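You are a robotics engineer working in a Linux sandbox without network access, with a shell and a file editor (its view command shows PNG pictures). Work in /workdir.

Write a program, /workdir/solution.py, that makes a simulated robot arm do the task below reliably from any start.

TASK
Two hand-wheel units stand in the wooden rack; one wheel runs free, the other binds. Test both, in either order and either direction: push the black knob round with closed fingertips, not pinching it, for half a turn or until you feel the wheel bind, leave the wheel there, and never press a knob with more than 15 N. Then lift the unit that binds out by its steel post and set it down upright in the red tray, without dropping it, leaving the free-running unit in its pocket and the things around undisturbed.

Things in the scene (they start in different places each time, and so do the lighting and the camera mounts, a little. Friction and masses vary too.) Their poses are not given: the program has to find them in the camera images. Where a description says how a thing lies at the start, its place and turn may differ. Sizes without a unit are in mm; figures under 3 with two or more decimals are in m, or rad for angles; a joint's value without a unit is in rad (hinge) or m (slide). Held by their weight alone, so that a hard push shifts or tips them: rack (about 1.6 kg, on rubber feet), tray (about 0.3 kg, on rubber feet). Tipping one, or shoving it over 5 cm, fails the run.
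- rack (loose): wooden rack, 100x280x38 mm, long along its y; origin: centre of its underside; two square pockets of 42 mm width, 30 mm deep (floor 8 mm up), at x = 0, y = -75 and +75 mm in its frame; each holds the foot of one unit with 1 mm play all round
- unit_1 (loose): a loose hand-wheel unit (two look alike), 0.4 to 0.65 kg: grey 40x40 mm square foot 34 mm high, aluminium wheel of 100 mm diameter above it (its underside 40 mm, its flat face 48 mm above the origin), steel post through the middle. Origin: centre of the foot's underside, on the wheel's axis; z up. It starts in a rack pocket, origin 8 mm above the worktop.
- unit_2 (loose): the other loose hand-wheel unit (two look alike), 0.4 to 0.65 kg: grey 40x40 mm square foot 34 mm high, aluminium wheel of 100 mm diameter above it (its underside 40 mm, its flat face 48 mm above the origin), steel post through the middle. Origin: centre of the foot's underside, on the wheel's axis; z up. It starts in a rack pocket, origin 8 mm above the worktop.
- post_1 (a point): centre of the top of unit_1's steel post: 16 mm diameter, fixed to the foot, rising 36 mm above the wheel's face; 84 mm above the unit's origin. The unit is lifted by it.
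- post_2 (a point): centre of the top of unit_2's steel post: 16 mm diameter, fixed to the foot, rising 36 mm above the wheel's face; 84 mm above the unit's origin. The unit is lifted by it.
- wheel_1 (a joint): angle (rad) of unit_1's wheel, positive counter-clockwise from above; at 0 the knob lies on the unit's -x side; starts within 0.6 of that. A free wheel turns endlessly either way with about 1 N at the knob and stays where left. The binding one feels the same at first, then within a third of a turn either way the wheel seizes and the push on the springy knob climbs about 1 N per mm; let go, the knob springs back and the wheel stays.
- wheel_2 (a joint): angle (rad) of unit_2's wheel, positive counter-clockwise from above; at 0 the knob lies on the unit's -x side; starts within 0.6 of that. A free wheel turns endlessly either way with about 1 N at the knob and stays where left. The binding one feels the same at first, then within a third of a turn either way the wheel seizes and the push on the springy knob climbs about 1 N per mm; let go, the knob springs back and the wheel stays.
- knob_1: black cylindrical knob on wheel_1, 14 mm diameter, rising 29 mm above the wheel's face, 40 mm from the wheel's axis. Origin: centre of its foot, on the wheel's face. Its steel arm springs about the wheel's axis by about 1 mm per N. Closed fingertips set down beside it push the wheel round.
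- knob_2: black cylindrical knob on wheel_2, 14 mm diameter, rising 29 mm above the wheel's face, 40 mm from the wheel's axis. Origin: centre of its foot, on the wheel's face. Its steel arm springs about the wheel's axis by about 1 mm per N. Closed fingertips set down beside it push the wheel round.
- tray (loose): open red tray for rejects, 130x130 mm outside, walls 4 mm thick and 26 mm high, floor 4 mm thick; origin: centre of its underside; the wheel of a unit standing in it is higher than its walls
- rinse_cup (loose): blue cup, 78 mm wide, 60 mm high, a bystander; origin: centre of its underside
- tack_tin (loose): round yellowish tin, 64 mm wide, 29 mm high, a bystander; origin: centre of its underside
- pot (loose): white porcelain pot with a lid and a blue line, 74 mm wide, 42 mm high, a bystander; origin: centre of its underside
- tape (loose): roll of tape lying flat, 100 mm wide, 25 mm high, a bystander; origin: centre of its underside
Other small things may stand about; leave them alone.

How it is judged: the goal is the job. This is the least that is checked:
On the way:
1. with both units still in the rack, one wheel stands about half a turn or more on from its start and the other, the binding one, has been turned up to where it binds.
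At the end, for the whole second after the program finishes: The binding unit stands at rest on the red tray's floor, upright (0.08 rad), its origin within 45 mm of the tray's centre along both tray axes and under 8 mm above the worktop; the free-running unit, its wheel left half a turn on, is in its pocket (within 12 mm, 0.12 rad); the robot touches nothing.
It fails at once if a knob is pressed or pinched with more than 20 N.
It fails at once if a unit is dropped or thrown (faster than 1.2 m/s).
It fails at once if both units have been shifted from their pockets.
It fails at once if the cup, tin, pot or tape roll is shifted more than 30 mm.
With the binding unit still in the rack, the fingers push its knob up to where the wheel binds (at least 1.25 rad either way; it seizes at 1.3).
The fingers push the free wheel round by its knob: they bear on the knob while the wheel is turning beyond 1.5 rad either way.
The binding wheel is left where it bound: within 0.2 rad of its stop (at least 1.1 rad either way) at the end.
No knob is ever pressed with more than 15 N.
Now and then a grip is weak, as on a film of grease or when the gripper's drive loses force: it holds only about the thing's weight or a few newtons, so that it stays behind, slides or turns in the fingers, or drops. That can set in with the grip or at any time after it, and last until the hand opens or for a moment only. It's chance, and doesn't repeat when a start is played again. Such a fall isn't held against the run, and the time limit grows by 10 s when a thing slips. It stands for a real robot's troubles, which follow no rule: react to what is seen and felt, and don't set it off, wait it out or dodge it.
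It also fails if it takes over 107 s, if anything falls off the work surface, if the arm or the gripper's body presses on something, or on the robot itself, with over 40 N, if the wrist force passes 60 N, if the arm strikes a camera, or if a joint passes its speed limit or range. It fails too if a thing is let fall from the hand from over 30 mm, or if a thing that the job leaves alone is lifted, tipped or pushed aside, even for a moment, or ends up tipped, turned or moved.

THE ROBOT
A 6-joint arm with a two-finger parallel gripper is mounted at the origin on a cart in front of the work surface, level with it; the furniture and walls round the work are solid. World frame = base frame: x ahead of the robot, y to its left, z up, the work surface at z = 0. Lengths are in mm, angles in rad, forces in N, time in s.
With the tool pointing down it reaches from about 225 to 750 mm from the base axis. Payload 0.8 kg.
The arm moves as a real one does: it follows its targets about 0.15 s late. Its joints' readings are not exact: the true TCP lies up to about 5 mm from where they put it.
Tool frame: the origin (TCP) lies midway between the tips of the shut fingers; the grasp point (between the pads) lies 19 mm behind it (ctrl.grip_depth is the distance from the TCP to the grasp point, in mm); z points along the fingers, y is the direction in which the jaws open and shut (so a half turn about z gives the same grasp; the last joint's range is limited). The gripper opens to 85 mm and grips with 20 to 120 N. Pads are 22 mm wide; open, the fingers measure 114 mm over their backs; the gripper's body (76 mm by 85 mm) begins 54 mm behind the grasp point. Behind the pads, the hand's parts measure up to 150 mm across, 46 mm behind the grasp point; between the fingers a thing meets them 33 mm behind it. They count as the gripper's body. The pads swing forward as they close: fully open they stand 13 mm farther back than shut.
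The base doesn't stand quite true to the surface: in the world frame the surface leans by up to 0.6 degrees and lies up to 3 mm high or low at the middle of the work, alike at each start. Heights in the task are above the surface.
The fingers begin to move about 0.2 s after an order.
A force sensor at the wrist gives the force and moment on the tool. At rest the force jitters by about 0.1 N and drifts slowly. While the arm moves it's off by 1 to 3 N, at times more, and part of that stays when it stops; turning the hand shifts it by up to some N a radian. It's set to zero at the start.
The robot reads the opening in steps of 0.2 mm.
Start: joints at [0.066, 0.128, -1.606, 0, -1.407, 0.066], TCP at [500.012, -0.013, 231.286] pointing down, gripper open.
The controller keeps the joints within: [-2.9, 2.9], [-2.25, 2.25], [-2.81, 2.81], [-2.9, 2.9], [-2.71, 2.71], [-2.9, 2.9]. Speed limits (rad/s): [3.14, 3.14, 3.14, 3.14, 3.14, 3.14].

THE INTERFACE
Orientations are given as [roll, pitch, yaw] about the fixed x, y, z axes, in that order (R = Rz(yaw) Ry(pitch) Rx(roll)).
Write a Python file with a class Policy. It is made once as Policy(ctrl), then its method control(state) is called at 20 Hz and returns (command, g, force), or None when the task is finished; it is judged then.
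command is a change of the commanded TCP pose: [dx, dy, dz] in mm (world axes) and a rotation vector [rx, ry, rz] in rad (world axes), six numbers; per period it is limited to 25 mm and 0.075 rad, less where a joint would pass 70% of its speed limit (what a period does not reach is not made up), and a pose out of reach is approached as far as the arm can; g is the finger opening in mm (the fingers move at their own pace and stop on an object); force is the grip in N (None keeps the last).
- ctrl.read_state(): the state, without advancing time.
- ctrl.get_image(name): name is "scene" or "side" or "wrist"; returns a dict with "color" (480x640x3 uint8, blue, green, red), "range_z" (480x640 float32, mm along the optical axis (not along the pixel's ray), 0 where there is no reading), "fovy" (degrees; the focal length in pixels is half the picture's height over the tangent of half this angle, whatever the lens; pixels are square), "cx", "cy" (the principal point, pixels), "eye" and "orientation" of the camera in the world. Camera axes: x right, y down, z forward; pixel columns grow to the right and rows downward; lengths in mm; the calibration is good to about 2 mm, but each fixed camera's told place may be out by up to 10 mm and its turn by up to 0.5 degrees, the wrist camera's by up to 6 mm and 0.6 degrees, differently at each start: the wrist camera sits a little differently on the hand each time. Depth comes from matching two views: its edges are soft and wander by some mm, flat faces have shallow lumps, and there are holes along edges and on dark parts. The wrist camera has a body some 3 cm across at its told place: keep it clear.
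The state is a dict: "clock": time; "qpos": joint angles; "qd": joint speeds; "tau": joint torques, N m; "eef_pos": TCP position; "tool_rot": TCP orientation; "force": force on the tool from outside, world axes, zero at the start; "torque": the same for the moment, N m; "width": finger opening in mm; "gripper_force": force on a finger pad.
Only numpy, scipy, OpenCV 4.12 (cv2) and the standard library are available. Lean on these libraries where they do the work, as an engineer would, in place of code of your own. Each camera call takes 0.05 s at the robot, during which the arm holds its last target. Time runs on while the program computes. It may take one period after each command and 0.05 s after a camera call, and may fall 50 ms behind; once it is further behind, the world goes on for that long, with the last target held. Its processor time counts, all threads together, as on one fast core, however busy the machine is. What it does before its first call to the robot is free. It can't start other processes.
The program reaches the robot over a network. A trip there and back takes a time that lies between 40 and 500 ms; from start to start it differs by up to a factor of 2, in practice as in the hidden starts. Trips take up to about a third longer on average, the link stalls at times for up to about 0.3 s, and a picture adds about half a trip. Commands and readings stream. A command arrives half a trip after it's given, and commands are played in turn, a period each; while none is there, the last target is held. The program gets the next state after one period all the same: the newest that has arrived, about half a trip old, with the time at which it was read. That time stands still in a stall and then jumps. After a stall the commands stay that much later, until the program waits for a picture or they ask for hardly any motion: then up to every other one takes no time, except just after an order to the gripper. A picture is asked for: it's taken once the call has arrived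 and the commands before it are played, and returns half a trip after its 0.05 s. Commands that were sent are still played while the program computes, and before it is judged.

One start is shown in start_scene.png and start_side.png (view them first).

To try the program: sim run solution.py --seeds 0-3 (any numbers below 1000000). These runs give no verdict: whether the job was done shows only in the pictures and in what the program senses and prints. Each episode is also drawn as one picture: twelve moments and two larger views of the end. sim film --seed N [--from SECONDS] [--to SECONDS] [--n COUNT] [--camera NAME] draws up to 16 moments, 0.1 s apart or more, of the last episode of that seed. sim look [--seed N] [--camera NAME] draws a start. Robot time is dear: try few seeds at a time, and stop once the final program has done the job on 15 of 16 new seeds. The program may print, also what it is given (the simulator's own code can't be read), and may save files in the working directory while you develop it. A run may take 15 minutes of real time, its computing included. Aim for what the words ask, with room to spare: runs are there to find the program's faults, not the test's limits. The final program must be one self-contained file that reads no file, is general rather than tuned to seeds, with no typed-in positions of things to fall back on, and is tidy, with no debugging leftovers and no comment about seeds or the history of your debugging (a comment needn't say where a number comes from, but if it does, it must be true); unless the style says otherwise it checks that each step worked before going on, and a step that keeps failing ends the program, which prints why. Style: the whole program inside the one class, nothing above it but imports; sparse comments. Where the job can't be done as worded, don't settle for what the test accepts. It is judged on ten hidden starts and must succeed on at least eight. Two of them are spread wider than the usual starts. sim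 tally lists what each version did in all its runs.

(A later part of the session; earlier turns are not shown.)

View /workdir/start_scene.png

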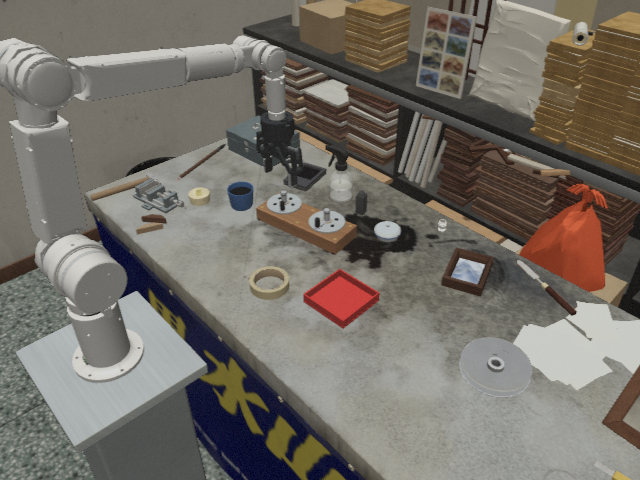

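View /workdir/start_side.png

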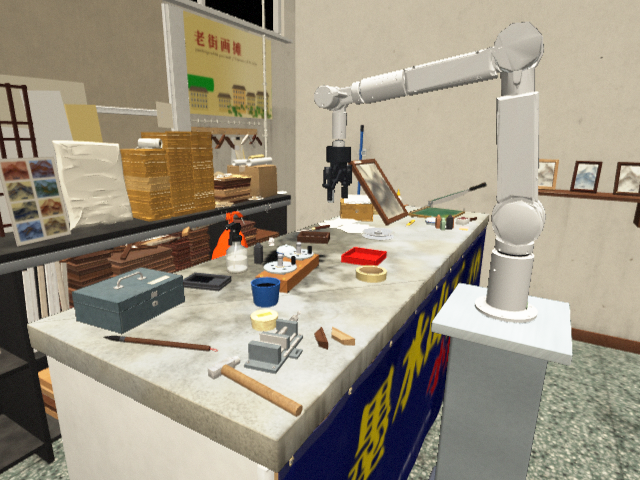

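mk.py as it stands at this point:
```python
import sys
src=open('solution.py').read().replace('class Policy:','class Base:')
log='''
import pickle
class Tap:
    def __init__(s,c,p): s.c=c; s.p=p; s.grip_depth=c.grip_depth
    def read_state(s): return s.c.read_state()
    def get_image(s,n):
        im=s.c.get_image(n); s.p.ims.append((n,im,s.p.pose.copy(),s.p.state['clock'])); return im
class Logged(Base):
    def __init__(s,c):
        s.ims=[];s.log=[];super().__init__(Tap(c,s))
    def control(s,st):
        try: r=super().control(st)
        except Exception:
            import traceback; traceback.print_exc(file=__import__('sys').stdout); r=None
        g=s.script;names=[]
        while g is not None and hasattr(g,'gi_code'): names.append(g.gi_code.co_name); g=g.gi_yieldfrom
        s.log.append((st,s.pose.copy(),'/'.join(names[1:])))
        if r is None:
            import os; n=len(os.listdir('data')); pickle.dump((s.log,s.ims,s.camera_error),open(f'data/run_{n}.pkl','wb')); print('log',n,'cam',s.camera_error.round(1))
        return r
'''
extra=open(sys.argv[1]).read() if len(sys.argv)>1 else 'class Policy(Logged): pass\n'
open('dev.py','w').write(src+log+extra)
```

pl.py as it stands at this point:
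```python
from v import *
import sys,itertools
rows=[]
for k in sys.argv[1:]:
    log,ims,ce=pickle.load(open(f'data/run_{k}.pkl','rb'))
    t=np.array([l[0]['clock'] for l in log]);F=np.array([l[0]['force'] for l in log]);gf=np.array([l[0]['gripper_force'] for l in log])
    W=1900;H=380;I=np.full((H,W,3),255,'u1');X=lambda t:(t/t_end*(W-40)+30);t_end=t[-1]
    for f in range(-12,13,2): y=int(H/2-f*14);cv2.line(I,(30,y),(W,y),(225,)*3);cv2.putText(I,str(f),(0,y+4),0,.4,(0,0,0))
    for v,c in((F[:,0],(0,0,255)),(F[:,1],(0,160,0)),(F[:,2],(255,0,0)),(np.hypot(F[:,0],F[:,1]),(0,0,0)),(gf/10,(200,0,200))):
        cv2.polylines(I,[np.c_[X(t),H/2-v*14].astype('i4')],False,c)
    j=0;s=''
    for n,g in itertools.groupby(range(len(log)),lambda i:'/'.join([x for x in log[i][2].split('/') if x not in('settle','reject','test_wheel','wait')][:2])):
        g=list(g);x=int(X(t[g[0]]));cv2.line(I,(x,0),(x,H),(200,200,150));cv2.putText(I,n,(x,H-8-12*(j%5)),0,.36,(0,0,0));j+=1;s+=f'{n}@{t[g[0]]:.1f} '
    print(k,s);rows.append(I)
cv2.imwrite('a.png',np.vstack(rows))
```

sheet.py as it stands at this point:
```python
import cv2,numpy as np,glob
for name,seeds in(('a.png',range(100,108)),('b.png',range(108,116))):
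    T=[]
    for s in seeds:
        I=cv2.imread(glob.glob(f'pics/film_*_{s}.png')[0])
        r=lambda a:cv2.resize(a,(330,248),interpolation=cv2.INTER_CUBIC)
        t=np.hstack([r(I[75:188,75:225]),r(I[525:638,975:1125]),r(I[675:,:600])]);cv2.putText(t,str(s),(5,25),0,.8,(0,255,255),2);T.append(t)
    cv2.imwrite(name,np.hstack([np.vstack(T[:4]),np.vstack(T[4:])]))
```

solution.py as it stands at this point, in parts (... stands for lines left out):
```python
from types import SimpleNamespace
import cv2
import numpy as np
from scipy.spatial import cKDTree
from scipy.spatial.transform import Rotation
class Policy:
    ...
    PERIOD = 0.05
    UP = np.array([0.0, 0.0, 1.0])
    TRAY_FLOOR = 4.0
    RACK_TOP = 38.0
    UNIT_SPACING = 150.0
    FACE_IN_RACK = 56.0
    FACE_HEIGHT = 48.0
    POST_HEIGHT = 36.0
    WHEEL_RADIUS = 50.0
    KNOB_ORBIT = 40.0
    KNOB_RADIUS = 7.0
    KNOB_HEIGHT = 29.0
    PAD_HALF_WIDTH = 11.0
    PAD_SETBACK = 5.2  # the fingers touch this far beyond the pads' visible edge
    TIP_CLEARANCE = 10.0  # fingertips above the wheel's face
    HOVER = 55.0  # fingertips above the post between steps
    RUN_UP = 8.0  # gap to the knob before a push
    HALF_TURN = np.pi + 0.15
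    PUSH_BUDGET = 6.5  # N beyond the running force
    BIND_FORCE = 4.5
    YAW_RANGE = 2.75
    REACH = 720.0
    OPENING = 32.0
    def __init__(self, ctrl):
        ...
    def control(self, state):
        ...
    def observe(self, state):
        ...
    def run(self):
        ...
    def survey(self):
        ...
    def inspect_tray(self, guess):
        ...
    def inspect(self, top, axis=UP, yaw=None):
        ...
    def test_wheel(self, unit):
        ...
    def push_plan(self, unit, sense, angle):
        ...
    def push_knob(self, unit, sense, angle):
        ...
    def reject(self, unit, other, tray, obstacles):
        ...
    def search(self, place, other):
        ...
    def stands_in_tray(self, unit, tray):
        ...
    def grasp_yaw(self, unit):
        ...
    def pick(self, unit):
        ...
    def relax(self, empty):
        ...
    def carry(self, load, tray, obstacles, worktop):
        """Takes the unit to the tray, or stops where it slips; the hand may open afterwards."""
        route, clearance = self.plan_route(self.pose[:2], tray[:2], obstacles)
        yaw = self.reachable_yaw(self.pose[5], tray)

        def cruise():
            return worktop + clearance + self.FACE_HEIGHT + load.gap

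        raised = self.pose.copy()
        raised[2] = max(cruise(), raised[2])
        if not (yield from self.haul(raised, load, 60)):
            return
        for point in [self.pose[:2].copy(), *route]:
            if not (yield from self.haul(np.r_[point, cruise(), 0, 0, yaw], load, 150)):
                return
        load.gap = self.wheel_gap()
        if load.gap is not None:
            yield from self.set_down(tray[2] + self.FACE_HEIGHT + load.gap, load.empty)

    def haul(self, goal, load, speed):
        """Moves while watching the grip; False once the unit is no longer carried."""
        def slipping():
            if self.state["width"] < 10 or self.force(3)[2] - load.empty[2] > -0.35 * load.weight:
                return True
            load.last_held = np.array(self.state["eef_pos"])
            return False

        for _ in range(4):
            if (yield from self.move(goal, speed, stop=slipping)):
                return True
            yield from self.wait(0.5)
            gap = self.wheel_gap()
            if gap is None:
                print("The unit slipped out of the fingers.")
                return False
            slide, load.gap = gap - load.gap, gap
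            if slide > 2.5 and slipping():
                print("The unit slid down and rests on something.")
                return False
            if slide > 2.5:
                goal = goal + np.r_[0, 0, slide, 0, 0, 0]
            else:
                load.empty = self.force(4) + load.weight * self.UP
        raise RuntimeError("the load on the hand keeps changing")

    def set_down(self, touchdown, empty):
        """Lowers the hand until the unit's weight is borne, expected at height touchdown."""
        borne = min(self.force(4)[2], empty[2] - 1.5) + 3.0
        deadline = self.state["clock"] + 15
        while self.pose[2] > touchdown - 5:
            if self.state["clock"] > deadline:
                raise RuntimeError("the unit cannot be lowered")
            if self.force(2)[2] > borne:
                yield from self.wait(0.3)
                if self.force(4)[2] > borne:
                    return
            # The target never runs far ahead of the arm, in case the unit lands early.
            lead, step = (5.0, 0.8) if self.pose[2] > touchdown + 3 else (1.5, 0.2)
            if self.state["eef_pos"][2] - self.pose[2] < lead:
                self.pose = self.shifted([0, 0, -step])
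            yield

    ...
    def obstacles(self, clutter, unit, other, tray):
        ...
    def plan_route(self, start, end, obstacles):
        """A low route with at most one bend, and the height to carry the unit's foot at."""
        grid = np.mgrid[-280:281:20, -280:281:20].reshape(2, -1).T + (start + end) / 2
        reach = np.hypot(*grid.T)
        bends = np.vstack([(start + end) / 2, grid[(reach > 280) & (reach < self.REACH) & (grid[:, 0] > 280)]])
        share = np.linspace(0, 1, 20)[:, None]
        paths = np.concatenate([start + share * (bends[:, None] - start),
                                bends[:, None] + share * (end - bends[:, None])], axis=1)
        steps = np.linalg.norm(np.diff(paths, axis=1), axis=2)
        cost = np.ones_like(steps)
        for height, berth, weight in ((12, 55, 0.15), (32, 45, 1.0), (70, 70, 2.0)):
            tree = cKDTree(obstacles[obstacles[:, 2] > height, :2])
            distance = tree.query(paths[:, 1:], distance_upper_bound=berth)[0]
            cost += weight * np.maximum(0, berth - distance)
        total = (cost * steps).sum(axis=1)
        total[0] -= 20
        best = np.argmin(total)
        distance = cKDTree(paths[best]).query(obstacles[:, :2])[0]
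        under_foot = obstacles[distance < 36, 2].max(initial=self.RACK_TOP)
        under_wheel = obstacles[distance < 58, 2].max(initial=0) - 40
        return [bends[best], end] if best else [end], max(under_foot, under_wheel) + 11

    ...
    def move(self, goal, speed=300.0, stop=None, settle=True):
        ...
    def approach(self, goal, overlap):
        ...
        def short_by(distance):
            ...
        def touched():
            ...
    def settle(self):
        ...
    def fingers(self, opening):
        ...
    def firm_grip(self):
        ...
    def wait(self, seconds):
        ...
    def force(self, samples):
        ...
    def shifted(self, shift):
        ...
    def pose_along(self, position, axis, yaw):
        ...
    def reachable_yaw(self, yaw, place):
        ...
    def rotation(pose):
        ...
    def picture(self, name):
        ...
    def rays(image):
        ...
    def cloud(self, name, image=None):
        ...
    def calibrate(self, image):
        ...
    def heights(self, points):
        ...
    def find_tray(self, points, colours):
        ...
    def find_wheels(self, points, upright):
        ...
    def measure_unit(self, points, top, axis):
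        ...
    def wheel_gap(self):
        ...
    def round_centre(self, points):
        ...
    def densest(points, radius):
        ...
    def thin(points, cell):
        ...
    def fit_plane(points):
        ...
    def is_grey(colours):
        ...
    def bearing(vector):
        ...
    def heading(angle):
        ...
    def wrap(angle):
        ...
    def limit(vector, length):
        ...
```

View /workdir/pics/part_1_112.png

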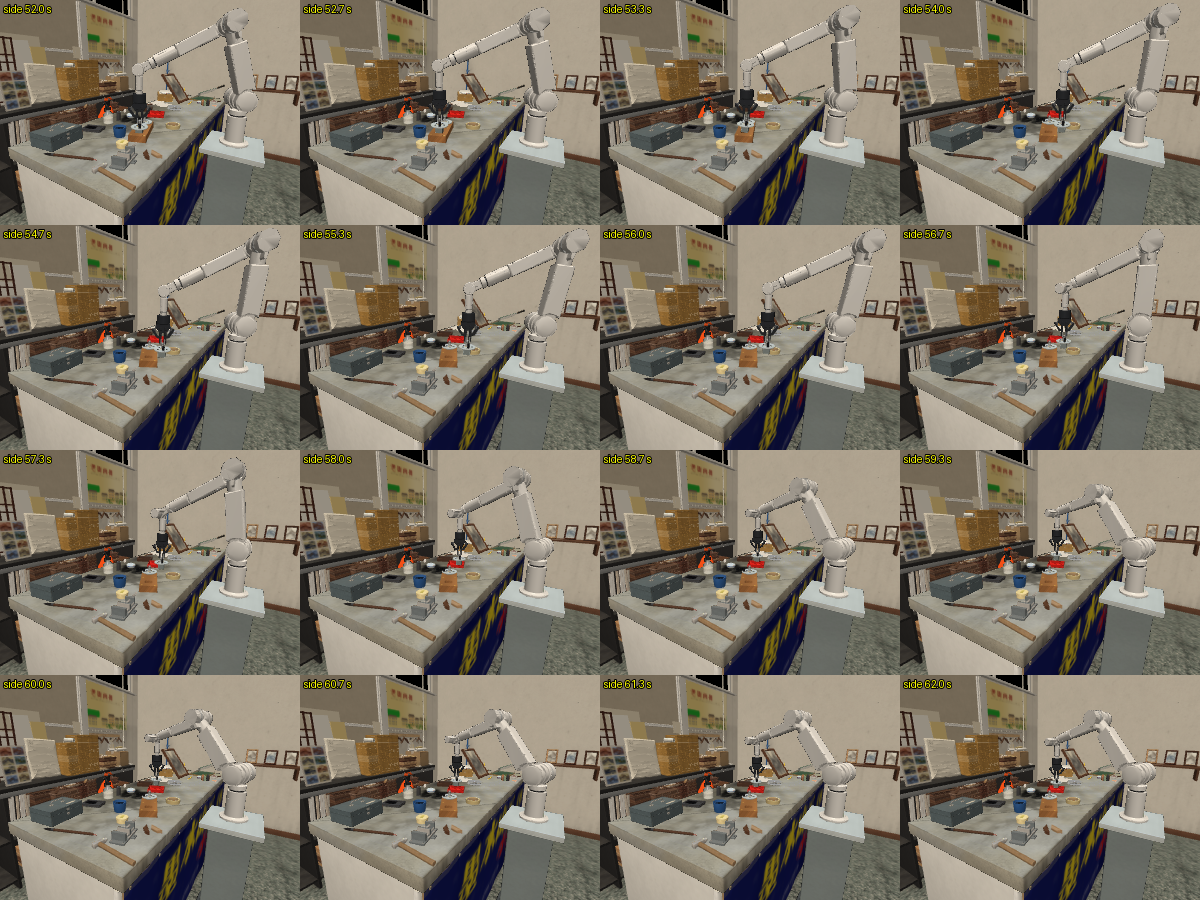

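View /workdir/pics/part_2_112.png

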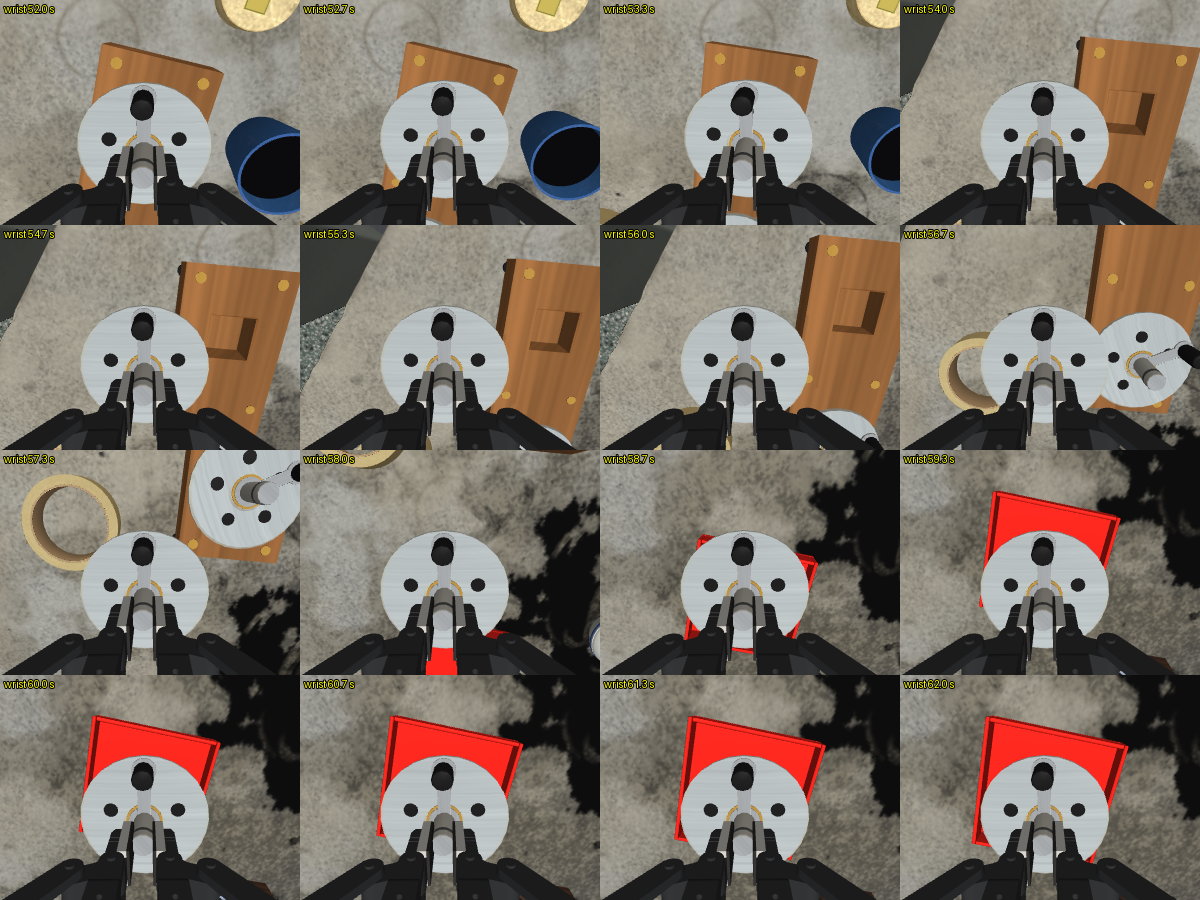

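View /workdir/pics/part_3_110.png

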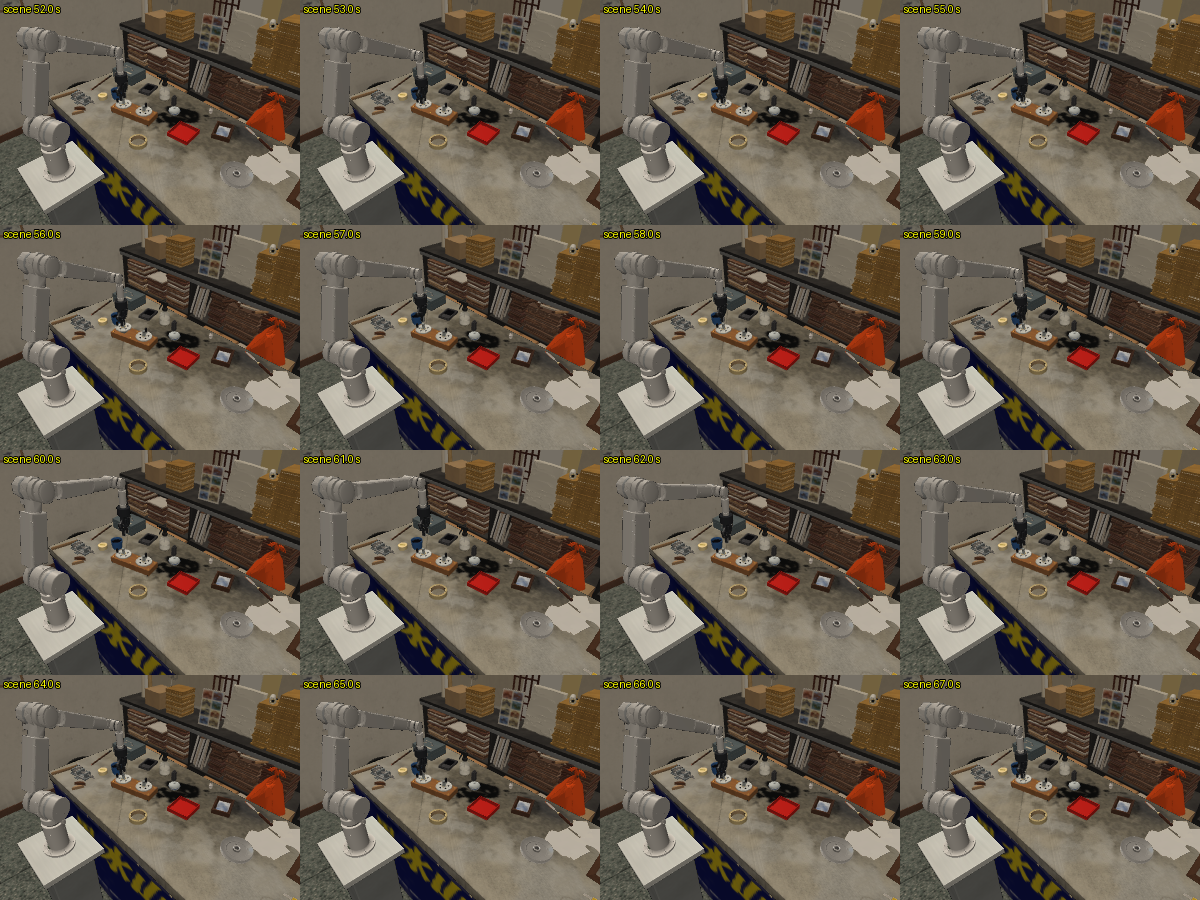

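```bash
cd /workdir; python3 - <<'E'
s=open('solution.py').read()
def rep(a,b):
    global s
    assert a in s,a
    s=s.replace(a,b)
a=s.index("        raised = self.pose.copy()");b=s.index("    def set_down(")
s=s[:a]+'''        raised = self.pose.copy()
        raised[2] = max(cruise(), raised[2])
        if not (yield from self.haul(raised, load, 60, worktop)):
            return
        if self.pose[3:5].any():
            route.insert(0, self.pose[:2].copy())
        for point in route:
            if not (yield from self.haul(np.r_[point, cruise(), 0, 0, yaw], load, 150, worktop)):
                return
        yield from self.set_down(tray[2] + self.FACE_HEIGHT + load.gap, load.empty)

    def haul(self, goal, load, speed, worktop):
        """Moves while watching the grip; False once the unit has fallen or been put down."""
        def unloaded():
            return self.force(3)[2] - load.empty[2] > -0.35 * load.weight

        def slipping():
            if unloaded() or not self.firm_grip():
                return True
            load.last_held = np.array(self.state["eef_pos"])
            return False

        for _ in range(5):
            arrived = yield from self.move(goal, speed, stop=slipping)
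            if not arrived:
                yield from self.wait(0.5)
            gap = self.wheel_gap()
            if gap is None:
                print("The unit slipped out of the fingers.")
                return False
            slide, load.gap = gap - load.gap, gap
            if not self.firm_grip() or gap > self.POST_HEIGHT - 10 or (slide > 2.5 and unloaded()):
                print("The hold is failing; putting the unit down.")
                load.last_held = self.pose[:3].copy()
                yield from self.set_down(worktop + self.FACE_HEIGHT + gap, load.empty)
                return False
            if slide > 2.5:
                print(f"The unit slid {slide:.0f} mm; carrying it higher.")
                goal = goal + np.r_[0, 0, slide, 0, 0, 0]
                yield from self.move(self.shifted(slide * self.UP), speed=60)
            elif arrived:
                return True
            elif unloaded():
                # The unit still hangs as before, so it is the sensor that has shifted.
                load.empty = self.force(4) + load.weight * self.UP
        raise RuntimeError("the load on the hand keeps changing")

'''+s[b:]
rep("max(under_foot, under_wheel) + 11","max(under_foot, under_wheel) + 15")
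rep("(5.0, 0.8) if","(4.5, 0.8) if")
open('solution.py','w').write(s)
f=open('fault.txt').read()
f=f.replace("FAULTS=None","FAULTS=[('z',24)]").replace("len(s.log)+6","len(s.log)+1").replace("r[0],19,r[2]","r[0],14.6,r[2]")
open('fault2.txt','w').write(f)
E
python3 mk.py fault2.txt; sim run dev.py --seeds 30-31
```

```text
seed 30: ran (29.31 s, 0.42 s of it while the program computed)
  peaks (forces smoothed over 0.04 s; joint_speed as a share of its limit): {'wrist_N': 8.98, 'joint_speed': 0.19}
  printed:
    FAULT z 24 12.9
      t=27.8 found [ 458. -201.   83.] [0. 0. 1.] 3.07
    done
    log 22 cam [-5.7  0.1  3.3]
seed 31: ran (31.78 s, 0.37 s of it while the program computed)
  peaks (forces smoothed over 0.04 s; joint_speed as a share of its limit): {'wrist_N': 9.54, 'joint_speed': 0.33}
  printed:
    FAULT z 24 14.7
      t=30.3 found [ 435. -394.   80.] [0. 0. 1.] 2.66
    done
    log 23 cam [ 1.1  4.5 -0.3]
seed 30 drawn, picture: /workdir/pics/film_41_30.png
seed 31 drawn, picture: /workdir/pics/film_41_31.png
2 run
```

```bash
cd /workdir; python3 - <<'E'
f=open('fault.txt').read().replace("FAULTS=None","FAULTS=[('z',999)]\n    slides=[20,13]")
f+='''    def carry(s,load,*a):
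        if s.slides:
            d=s.slides.pop(0); print('SLIDE',d)
            yield from s.set_down(s.pose[2]-14,load.empty); yield from s.fingers(22)
            yield from s.move(s.shifted([0,0,d])); yield from s.fingers(0); yield from s.move(s.shifted([0,0,3]),speed=30); yield from s.wait(.3)
        yield from super().carry(load,*a)
'''
open('fault2.txt','w').write(f)
E
python3 mk.py fault2.txt; sim run dev.py --seeds 112; python3 pl.py 24 >/dev/null
```

View /workdir/a.png

```text
seed 112: ran (60.01 s, 0.42 s of it while the program computed)
  peaks (forces smoothed over 0.04 s; joint_speed as a share of its limit): {'wrist_N': 25.77, 'joint_speed': 0.44}
  printed:
    SLIDE 20
    The hold is failing; putting the unit down.
      t=27.2 found [482. 222.  89.] [0. 0. 1.] -2.19
    SLIDE 13
    The unit slid 12 mm; carrying it higher.
      t=58.4 found [ 626. -259.   81.] [0. 0. 1.] -2.2
    done
    log 24 cam [-1.4  3.9 -2.6]
seed 112 drawn, picture: /workdir/pics/film_42_112.png
1 run
```

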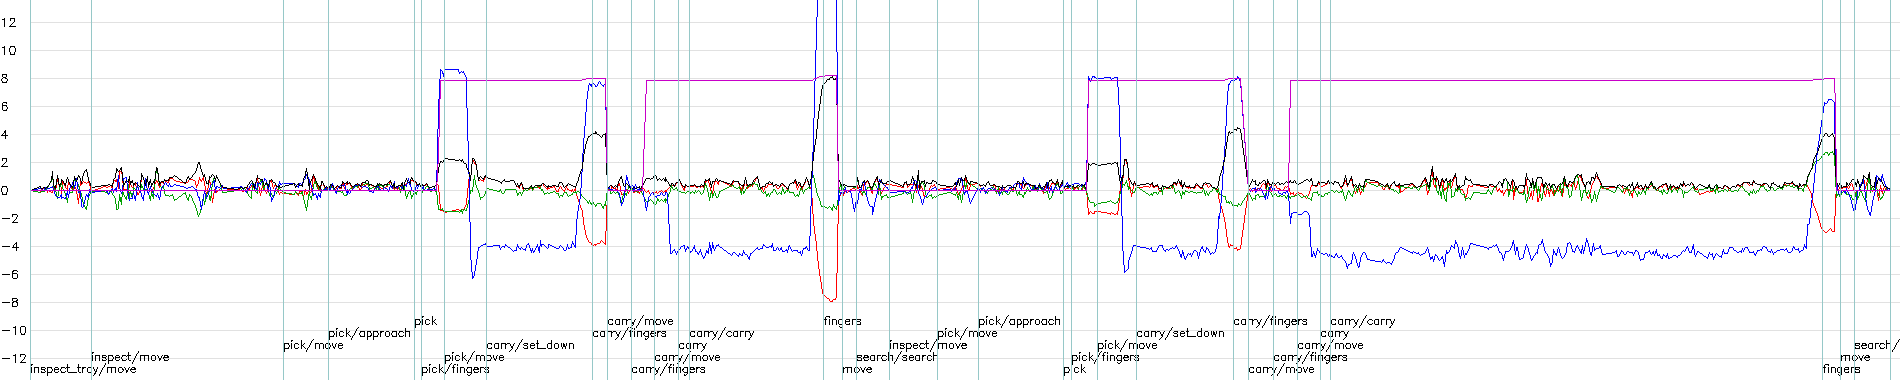

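```bash
cd /workdir; sim run solution.py --seeds 200-207 | grep -v -e drawn -e printed:
```

```text
seed 200: ran (78.2 s, 0.51 s of it while the program computed)
  peaks (forces smoothed over 0.04 s; joint_speed as a share of its limit): {'wrist_N': 8.63, 'joint_speed': 0.43}
    Wheel at [537.  71.]: turned 3.27 rad, resistance 0.5 N
    Wheel at [491. 215.]: turned 1.38 rad, resistance 6.6 N
    Done: the binding unit stands in the tray.
seed 201: ran (62.78 s, 0.5 s of it while the program computed)
  peaks (forces smoothed over 0.04 s; joint_speed as a share of its limit): {'wrist_N': 10.33, 'joint_speed': 0.41}
    Wheel at [592.  -4.]: turned 3.29 rad, resistance 0.9 N
    Wheel at [588. 145.]: turned 0.99 rad, resistance 5.9 N
    Done: the binding unit stands in the tray.
seed 202: ran (73.99 s, 0.41 s of it while the program computed)
  peaks (forces smoothed over 0.04 s; joint_speed as a share of its limit): {'wrist_N': 8.59, 'joint_speed': 0.42}
    Wheel at [556. -36.]: turned 1.26 rad, resistance 6.8 N
    Wheel at [567. 115.]: turned 3.29 rad, resistance 1.3 N
    Done: the binding unit stands in the tray.
seed 203: ran (67.15 s, 0.39 s of it while the program computed)
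  peaks (forces smoothed over 0.04 s; joint_speed as a share of its limit): {'wrist_N': 8.53, 'joint_speed': 0.43}
    Wheel at [537. -64.]: turned 3.25 rad, resistance 0.7 N
    Wheel at [550.  85.]: turned 0.98 rad, resistance 6.4 N
    Done: the binding unit stands in the tray.
seed 204: ran (68.12 s, 0.53 s of it while the program computed)
  peaks (forces smoothed over 0.04 s; joint_speed as a share of its limit): {'wrist_N': 9.62, 'joint_speed': 0.41}
    Wheel at [539.  73.]: turned 3.27 rad, resistance 0.5 N
    Wheel at [506. 220.]: turned 1.70 rad, resistance 6.0 N
    Done: the binding unit stands in the tray.
seed 205: ran (72.28 s, 0.47 s of it while the program computed)
  peaks (forces smoothed over 0.04 s; joint_speed as a share of its limit): {'wrist_N': 8.22, 'joint_speed': 0.43}
    Wheel at [583. -85.]: turned 3.25 rad, resistance 0.3 N
    Wheel at [607.  62.]: turned 1.82 rad, resistance 6.8 N
    Done: the binding unit stands in the tray.
seed 206: ran (65.12 s, 0.22 s of it while the program computed)
  peaks (forces smoothed over 0.04 s; joint_speed as a share of its limit): {'wrist_N': 8.58, 'joint_speed': 0.49}
    Wheel at [699. -69.]: turned 1.73 rad, resistance 6.4 N
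    Wheel at [681.  80.]: turned 3.29 rad, resistance 0.7 N
    Done: the binding unit stands in the tray.
seed 207: ran (62.44 s, 0.28 s of it while the program computed)
  peaks (forces smoothed over 0.04 s; joint_speed as a share of its limit): {'wrist_N': 9.62, 'joint_speed': 0.42}
    Wheel at [ 517. -127.]: turned 0.80 rad, resistance 6.4 N
    Wheel at [478.  17.]: turned 3.27 rad, resistance 0.8 N
    Done: the binding unit stands in the tray.
8 run
```

```bash
cd /workdir; sim run solution.py --seeds 208-215 | grep -v -e drawn -e printed:; sed -i 's/range(100,108)/range(200,208)/;s/range(108,116)/range(208,216)/' sheet.py; python3 sheet.py; sim tally
```

View /workdir/a.png

View /workdir/b.png

```text
seed 208: ran (64.22 s, 0.44 s of it while the program computed)
  peaks (forces smoothed over 0.04 s; joint_speed as a share of its limit): {'wrist_N': 8.97, 'joint_speed': 0.42}
    Wheel at [517.  55.]: turned 0.82 rad, resistance 6.4 N
    Wheel at [509. 207.]: turned 3.25 rad, resistance 0.8 N
    Done: the binding unit stands in the tray.
seed 209: ran (72.26 s, 0.54 s of it while the program computed)
  peaks (forces smoothed over 0.04 s; joint_speed as a share of its limit): {'wrist_N': 8.52, 'joint_speed': 0.42}
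    Wheel at [629.  -7.]: turned 0.85 rad, resistance 6.0 N
    Wheel at [649. 143.]: turned 3.29 rad, resistance 0.8 N
    Done: the binding unit stands in the tray.
seed 210: ran (63.34 s, 0.29 s of it while the program computed)
  peaks (forces smoothed over 0.04 s; joint_speed as a share of its limit): {'wrist_N': 9.62, 'joint_speed': 0.41}
    Wheel at [ 468. -148.]: turned 1.10 rad, resistance 5.9 N
    Wheel at [466.   4.]: turned 3.24 rad, resistance 1.0 N
    Done: the binding unit stands in the tray.
seed 211: ran (71.38 s, 0.51 s of it while the program computed)
  peaks (forces smoothed over 0.04 s; joint_speed as a share of its limit): {'wrist_N': 9.27, 'joint_speed': 0.42}
    Wheel at [686. -86.]: turned 3.31 rad, resistance 0.5 N
    Wheel at [637.  55.]: turned 1.42 rad, resistance 6.3 N
    Done: the binding unit stands in the tray.
seed 212: ran (61.96 s, 0.47 s of it while the program computed)
  peaks (forces smoothed over 0.04 s; joint_speed as a share of its limit): {'wrist_N': 8.74, 'joint_speed': 0.41}
    Wheel at [ 549. -182.]: turned 0.95 rad, resistance 6.4 N
    Wheel at [539. -32.]: turned 3.28 rad, resistance 0.6 N
    Done: the binding unit stands in the tray.
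seed 213: ran (64.28 s, 0.43 s of it while the program computed)
  peaks (forces smoothed over 0.04 s; joint_speed as a share of its limit): {'wrist_N': 7.62, 'joint_speed': 0.43}
    Wheel at [620.   0.]: turned 3.27 rad, resistance 1.1 N
    Wheel at [655. 147.]: turned 1.59 rad, resistance 6.6 N
    Done: the binding unit stands in the tray.
seed 214: ran (70.01 s, 0.38 s of it while the program computed)
  peaks (forces smoothed over 0.04 s; joint_speed as a share of its limit): {'wrist_N': 8.91, 'joint_speed': 0.42}
    Wheel at [526. -94.]: turned 1.28 rad, resistance 6.3 N
    Wheel at [501.  55.]: turned 3.26 rad, resistance 1.1 N
    Done: the binding unit stands in the tray.
seed 215: ran (74.89 s, 0.38 s of it while the program computed)
  peaks (forces smoothed over 0.04 s; joint_speed as a share of its limit): {'wrist_N': 9.49, 'joint_speed': 0.4}
    Wheel at [ 623. -121.]: turned 3.26 rad, resistance 1.0 N
    Wheel at [577.  22.]: turned 1.89 rad, resistance 6.1 N
    Done: the binding unit stands in the tray.
8 run
versions 1-1: 3 runs
version 2, dev.py: 1 runs, on seeds 2; peak wrist force 6 N, highest fall 0 mm, largest shift of a thing to be left alone 0 mm
version 3, dev.py: 2 runs, on seeds 1,7; peak wrist force 6 N, highest fall 0 mm, largest shift of a thing to be left alone 0 mm
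version 4, dev.py: 2 runs, on seeds 1-2; peak wrist force 10 N, highest fall 0 mm, largest shift of a thing to be left alone 0 mm
version 5, dev.py: 8 runs, on seeds 10-17; peak wrist force 11 N, highest fall 0 mm, largest shift of a thing to be left alone 0 mm
version 6, dev.py: 3 runs, on seeds 20-22; peak wrist force 10 N, highest fall 28 mm, largest shift of a thing to be left alone 0 mm
version 7, dev.py: 2 runs, on seeds 21,23; peak wrist force 10 N, highest fall 26 mm, largest shift of a thing to be left alone 0 mm
version 8, dev.py: 1 runs, on seeds 24; peak wrist force 60 N, highest fall 0 mm, largest shift of a thing to be left alone 0 mm
version 9, dev.py: 1 runs, on seeds 24; peak wrist force 9 N, highest fall 0 mm, largest shift of a thing to be left alone 0 mm
version 10, solution.py: 16 runs, on seeds 100-115; peak wrist force 15 N, highest fall 9 mm, largest shift of a thing to be left alone 63 mm
version 11, dev.py: 2 runs, on seeds 30-31; peak wrist force 10 N, highest fall 0 mm, largest shift of a thing to be left alone 0 mm
version 12, dev.py: 1 runs, on seeds 112; peak wrist force 26 N, highest fall 0 mm, largest shift of a thing to be left alone 0 mm
version 13, solution.py as it stands: 16 runs, on seeds 200-215; peak wrist force 10 N, highest fall 0 mm, largest shift of a thing to be left alone 0 mm
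```

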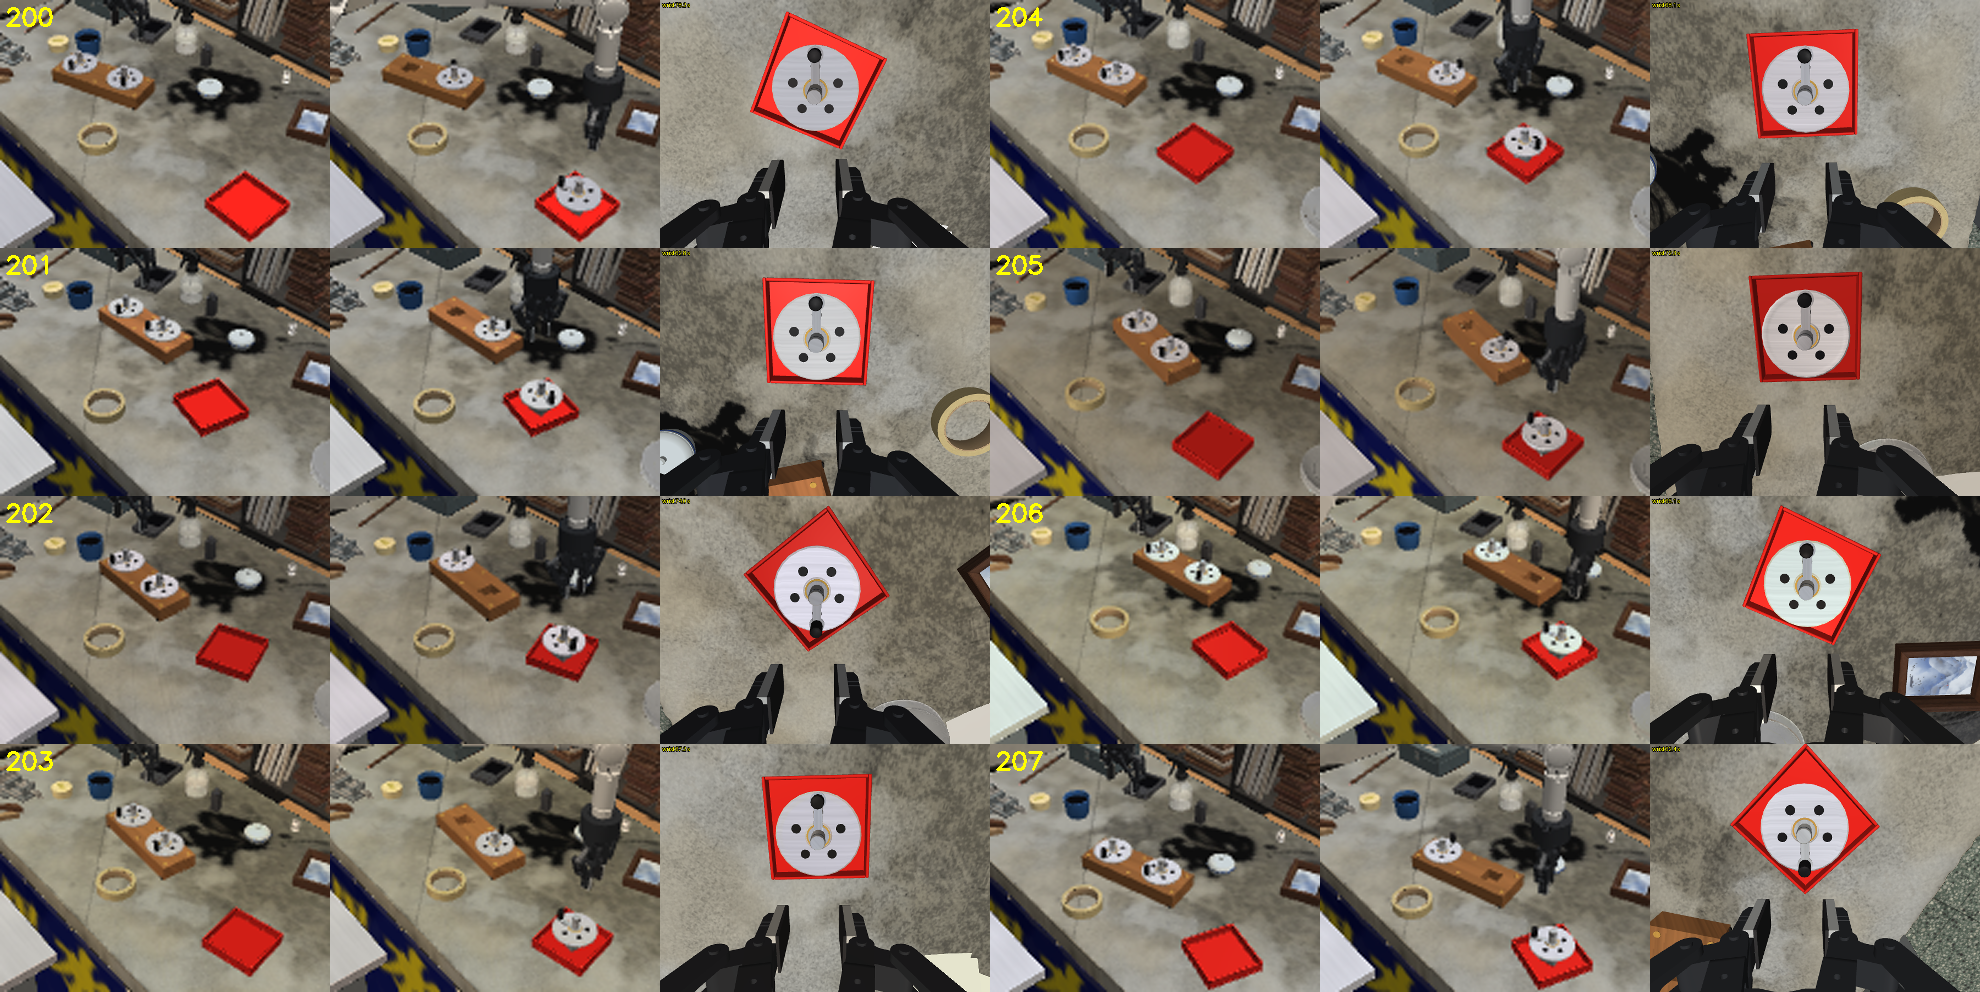

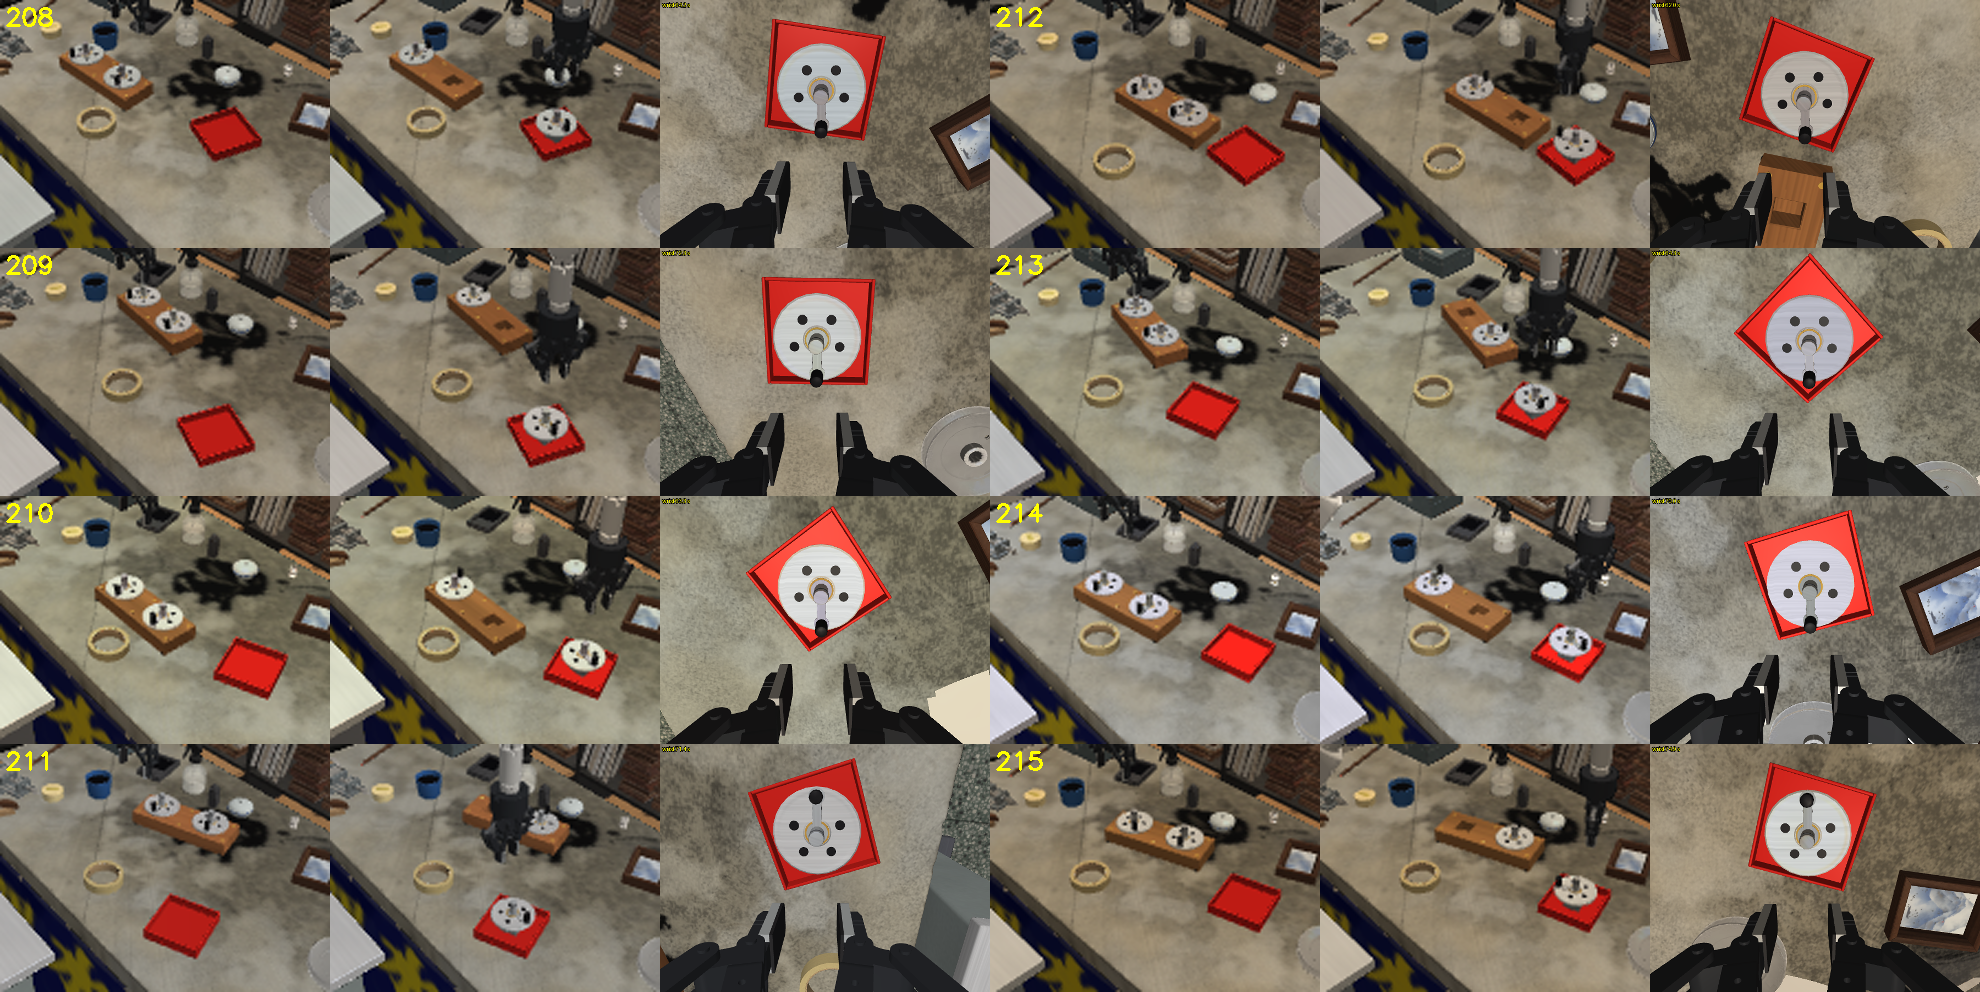

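```bash
cd /workdir; rm -rf data __pycache__ a.png b.png *.txt probe.py v.py an.py an2.py off.py off2.py mk.py dev.py t.py pl.py audit.py sheet.py; ls; grep -n '#' solution.py
```

```text
pics
solution.py
start_scene.png
start_side.png
30:    PAD_SETBACK = 5.2  # the fingers touch this far beyond the pads' visible edge
32:    TIP_CLEARANCE = 10.0  # fingertips above the wheel's face
33:    HOVER = 55.0  # fingertips above the post between steps
34:    RUN_UP = 8.0  # gap to the knob before a push
36:    PUSH_BUDGET = 6.5  # N beyond the running force
76:    # The job
191:            # The sensor wanders, so the load is compared with that a little way back.
196:            # At 1 N/mm, travel ordered but not yet felt counts against the force budget.
350:                # The unit still hangs as before, so it is the sensor that has shifted.
365:            # The target never runs far ahead of the arm, in case the unit lands early.
371:    # Route planning
408:    # Motion
465:            # Motion clipped by the controller is not made up, so order the rest again.
507:    # Vision
552:        # Follow the pads' side towards the tip until the depth no longer lies on it.
677:    # Geometry
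```

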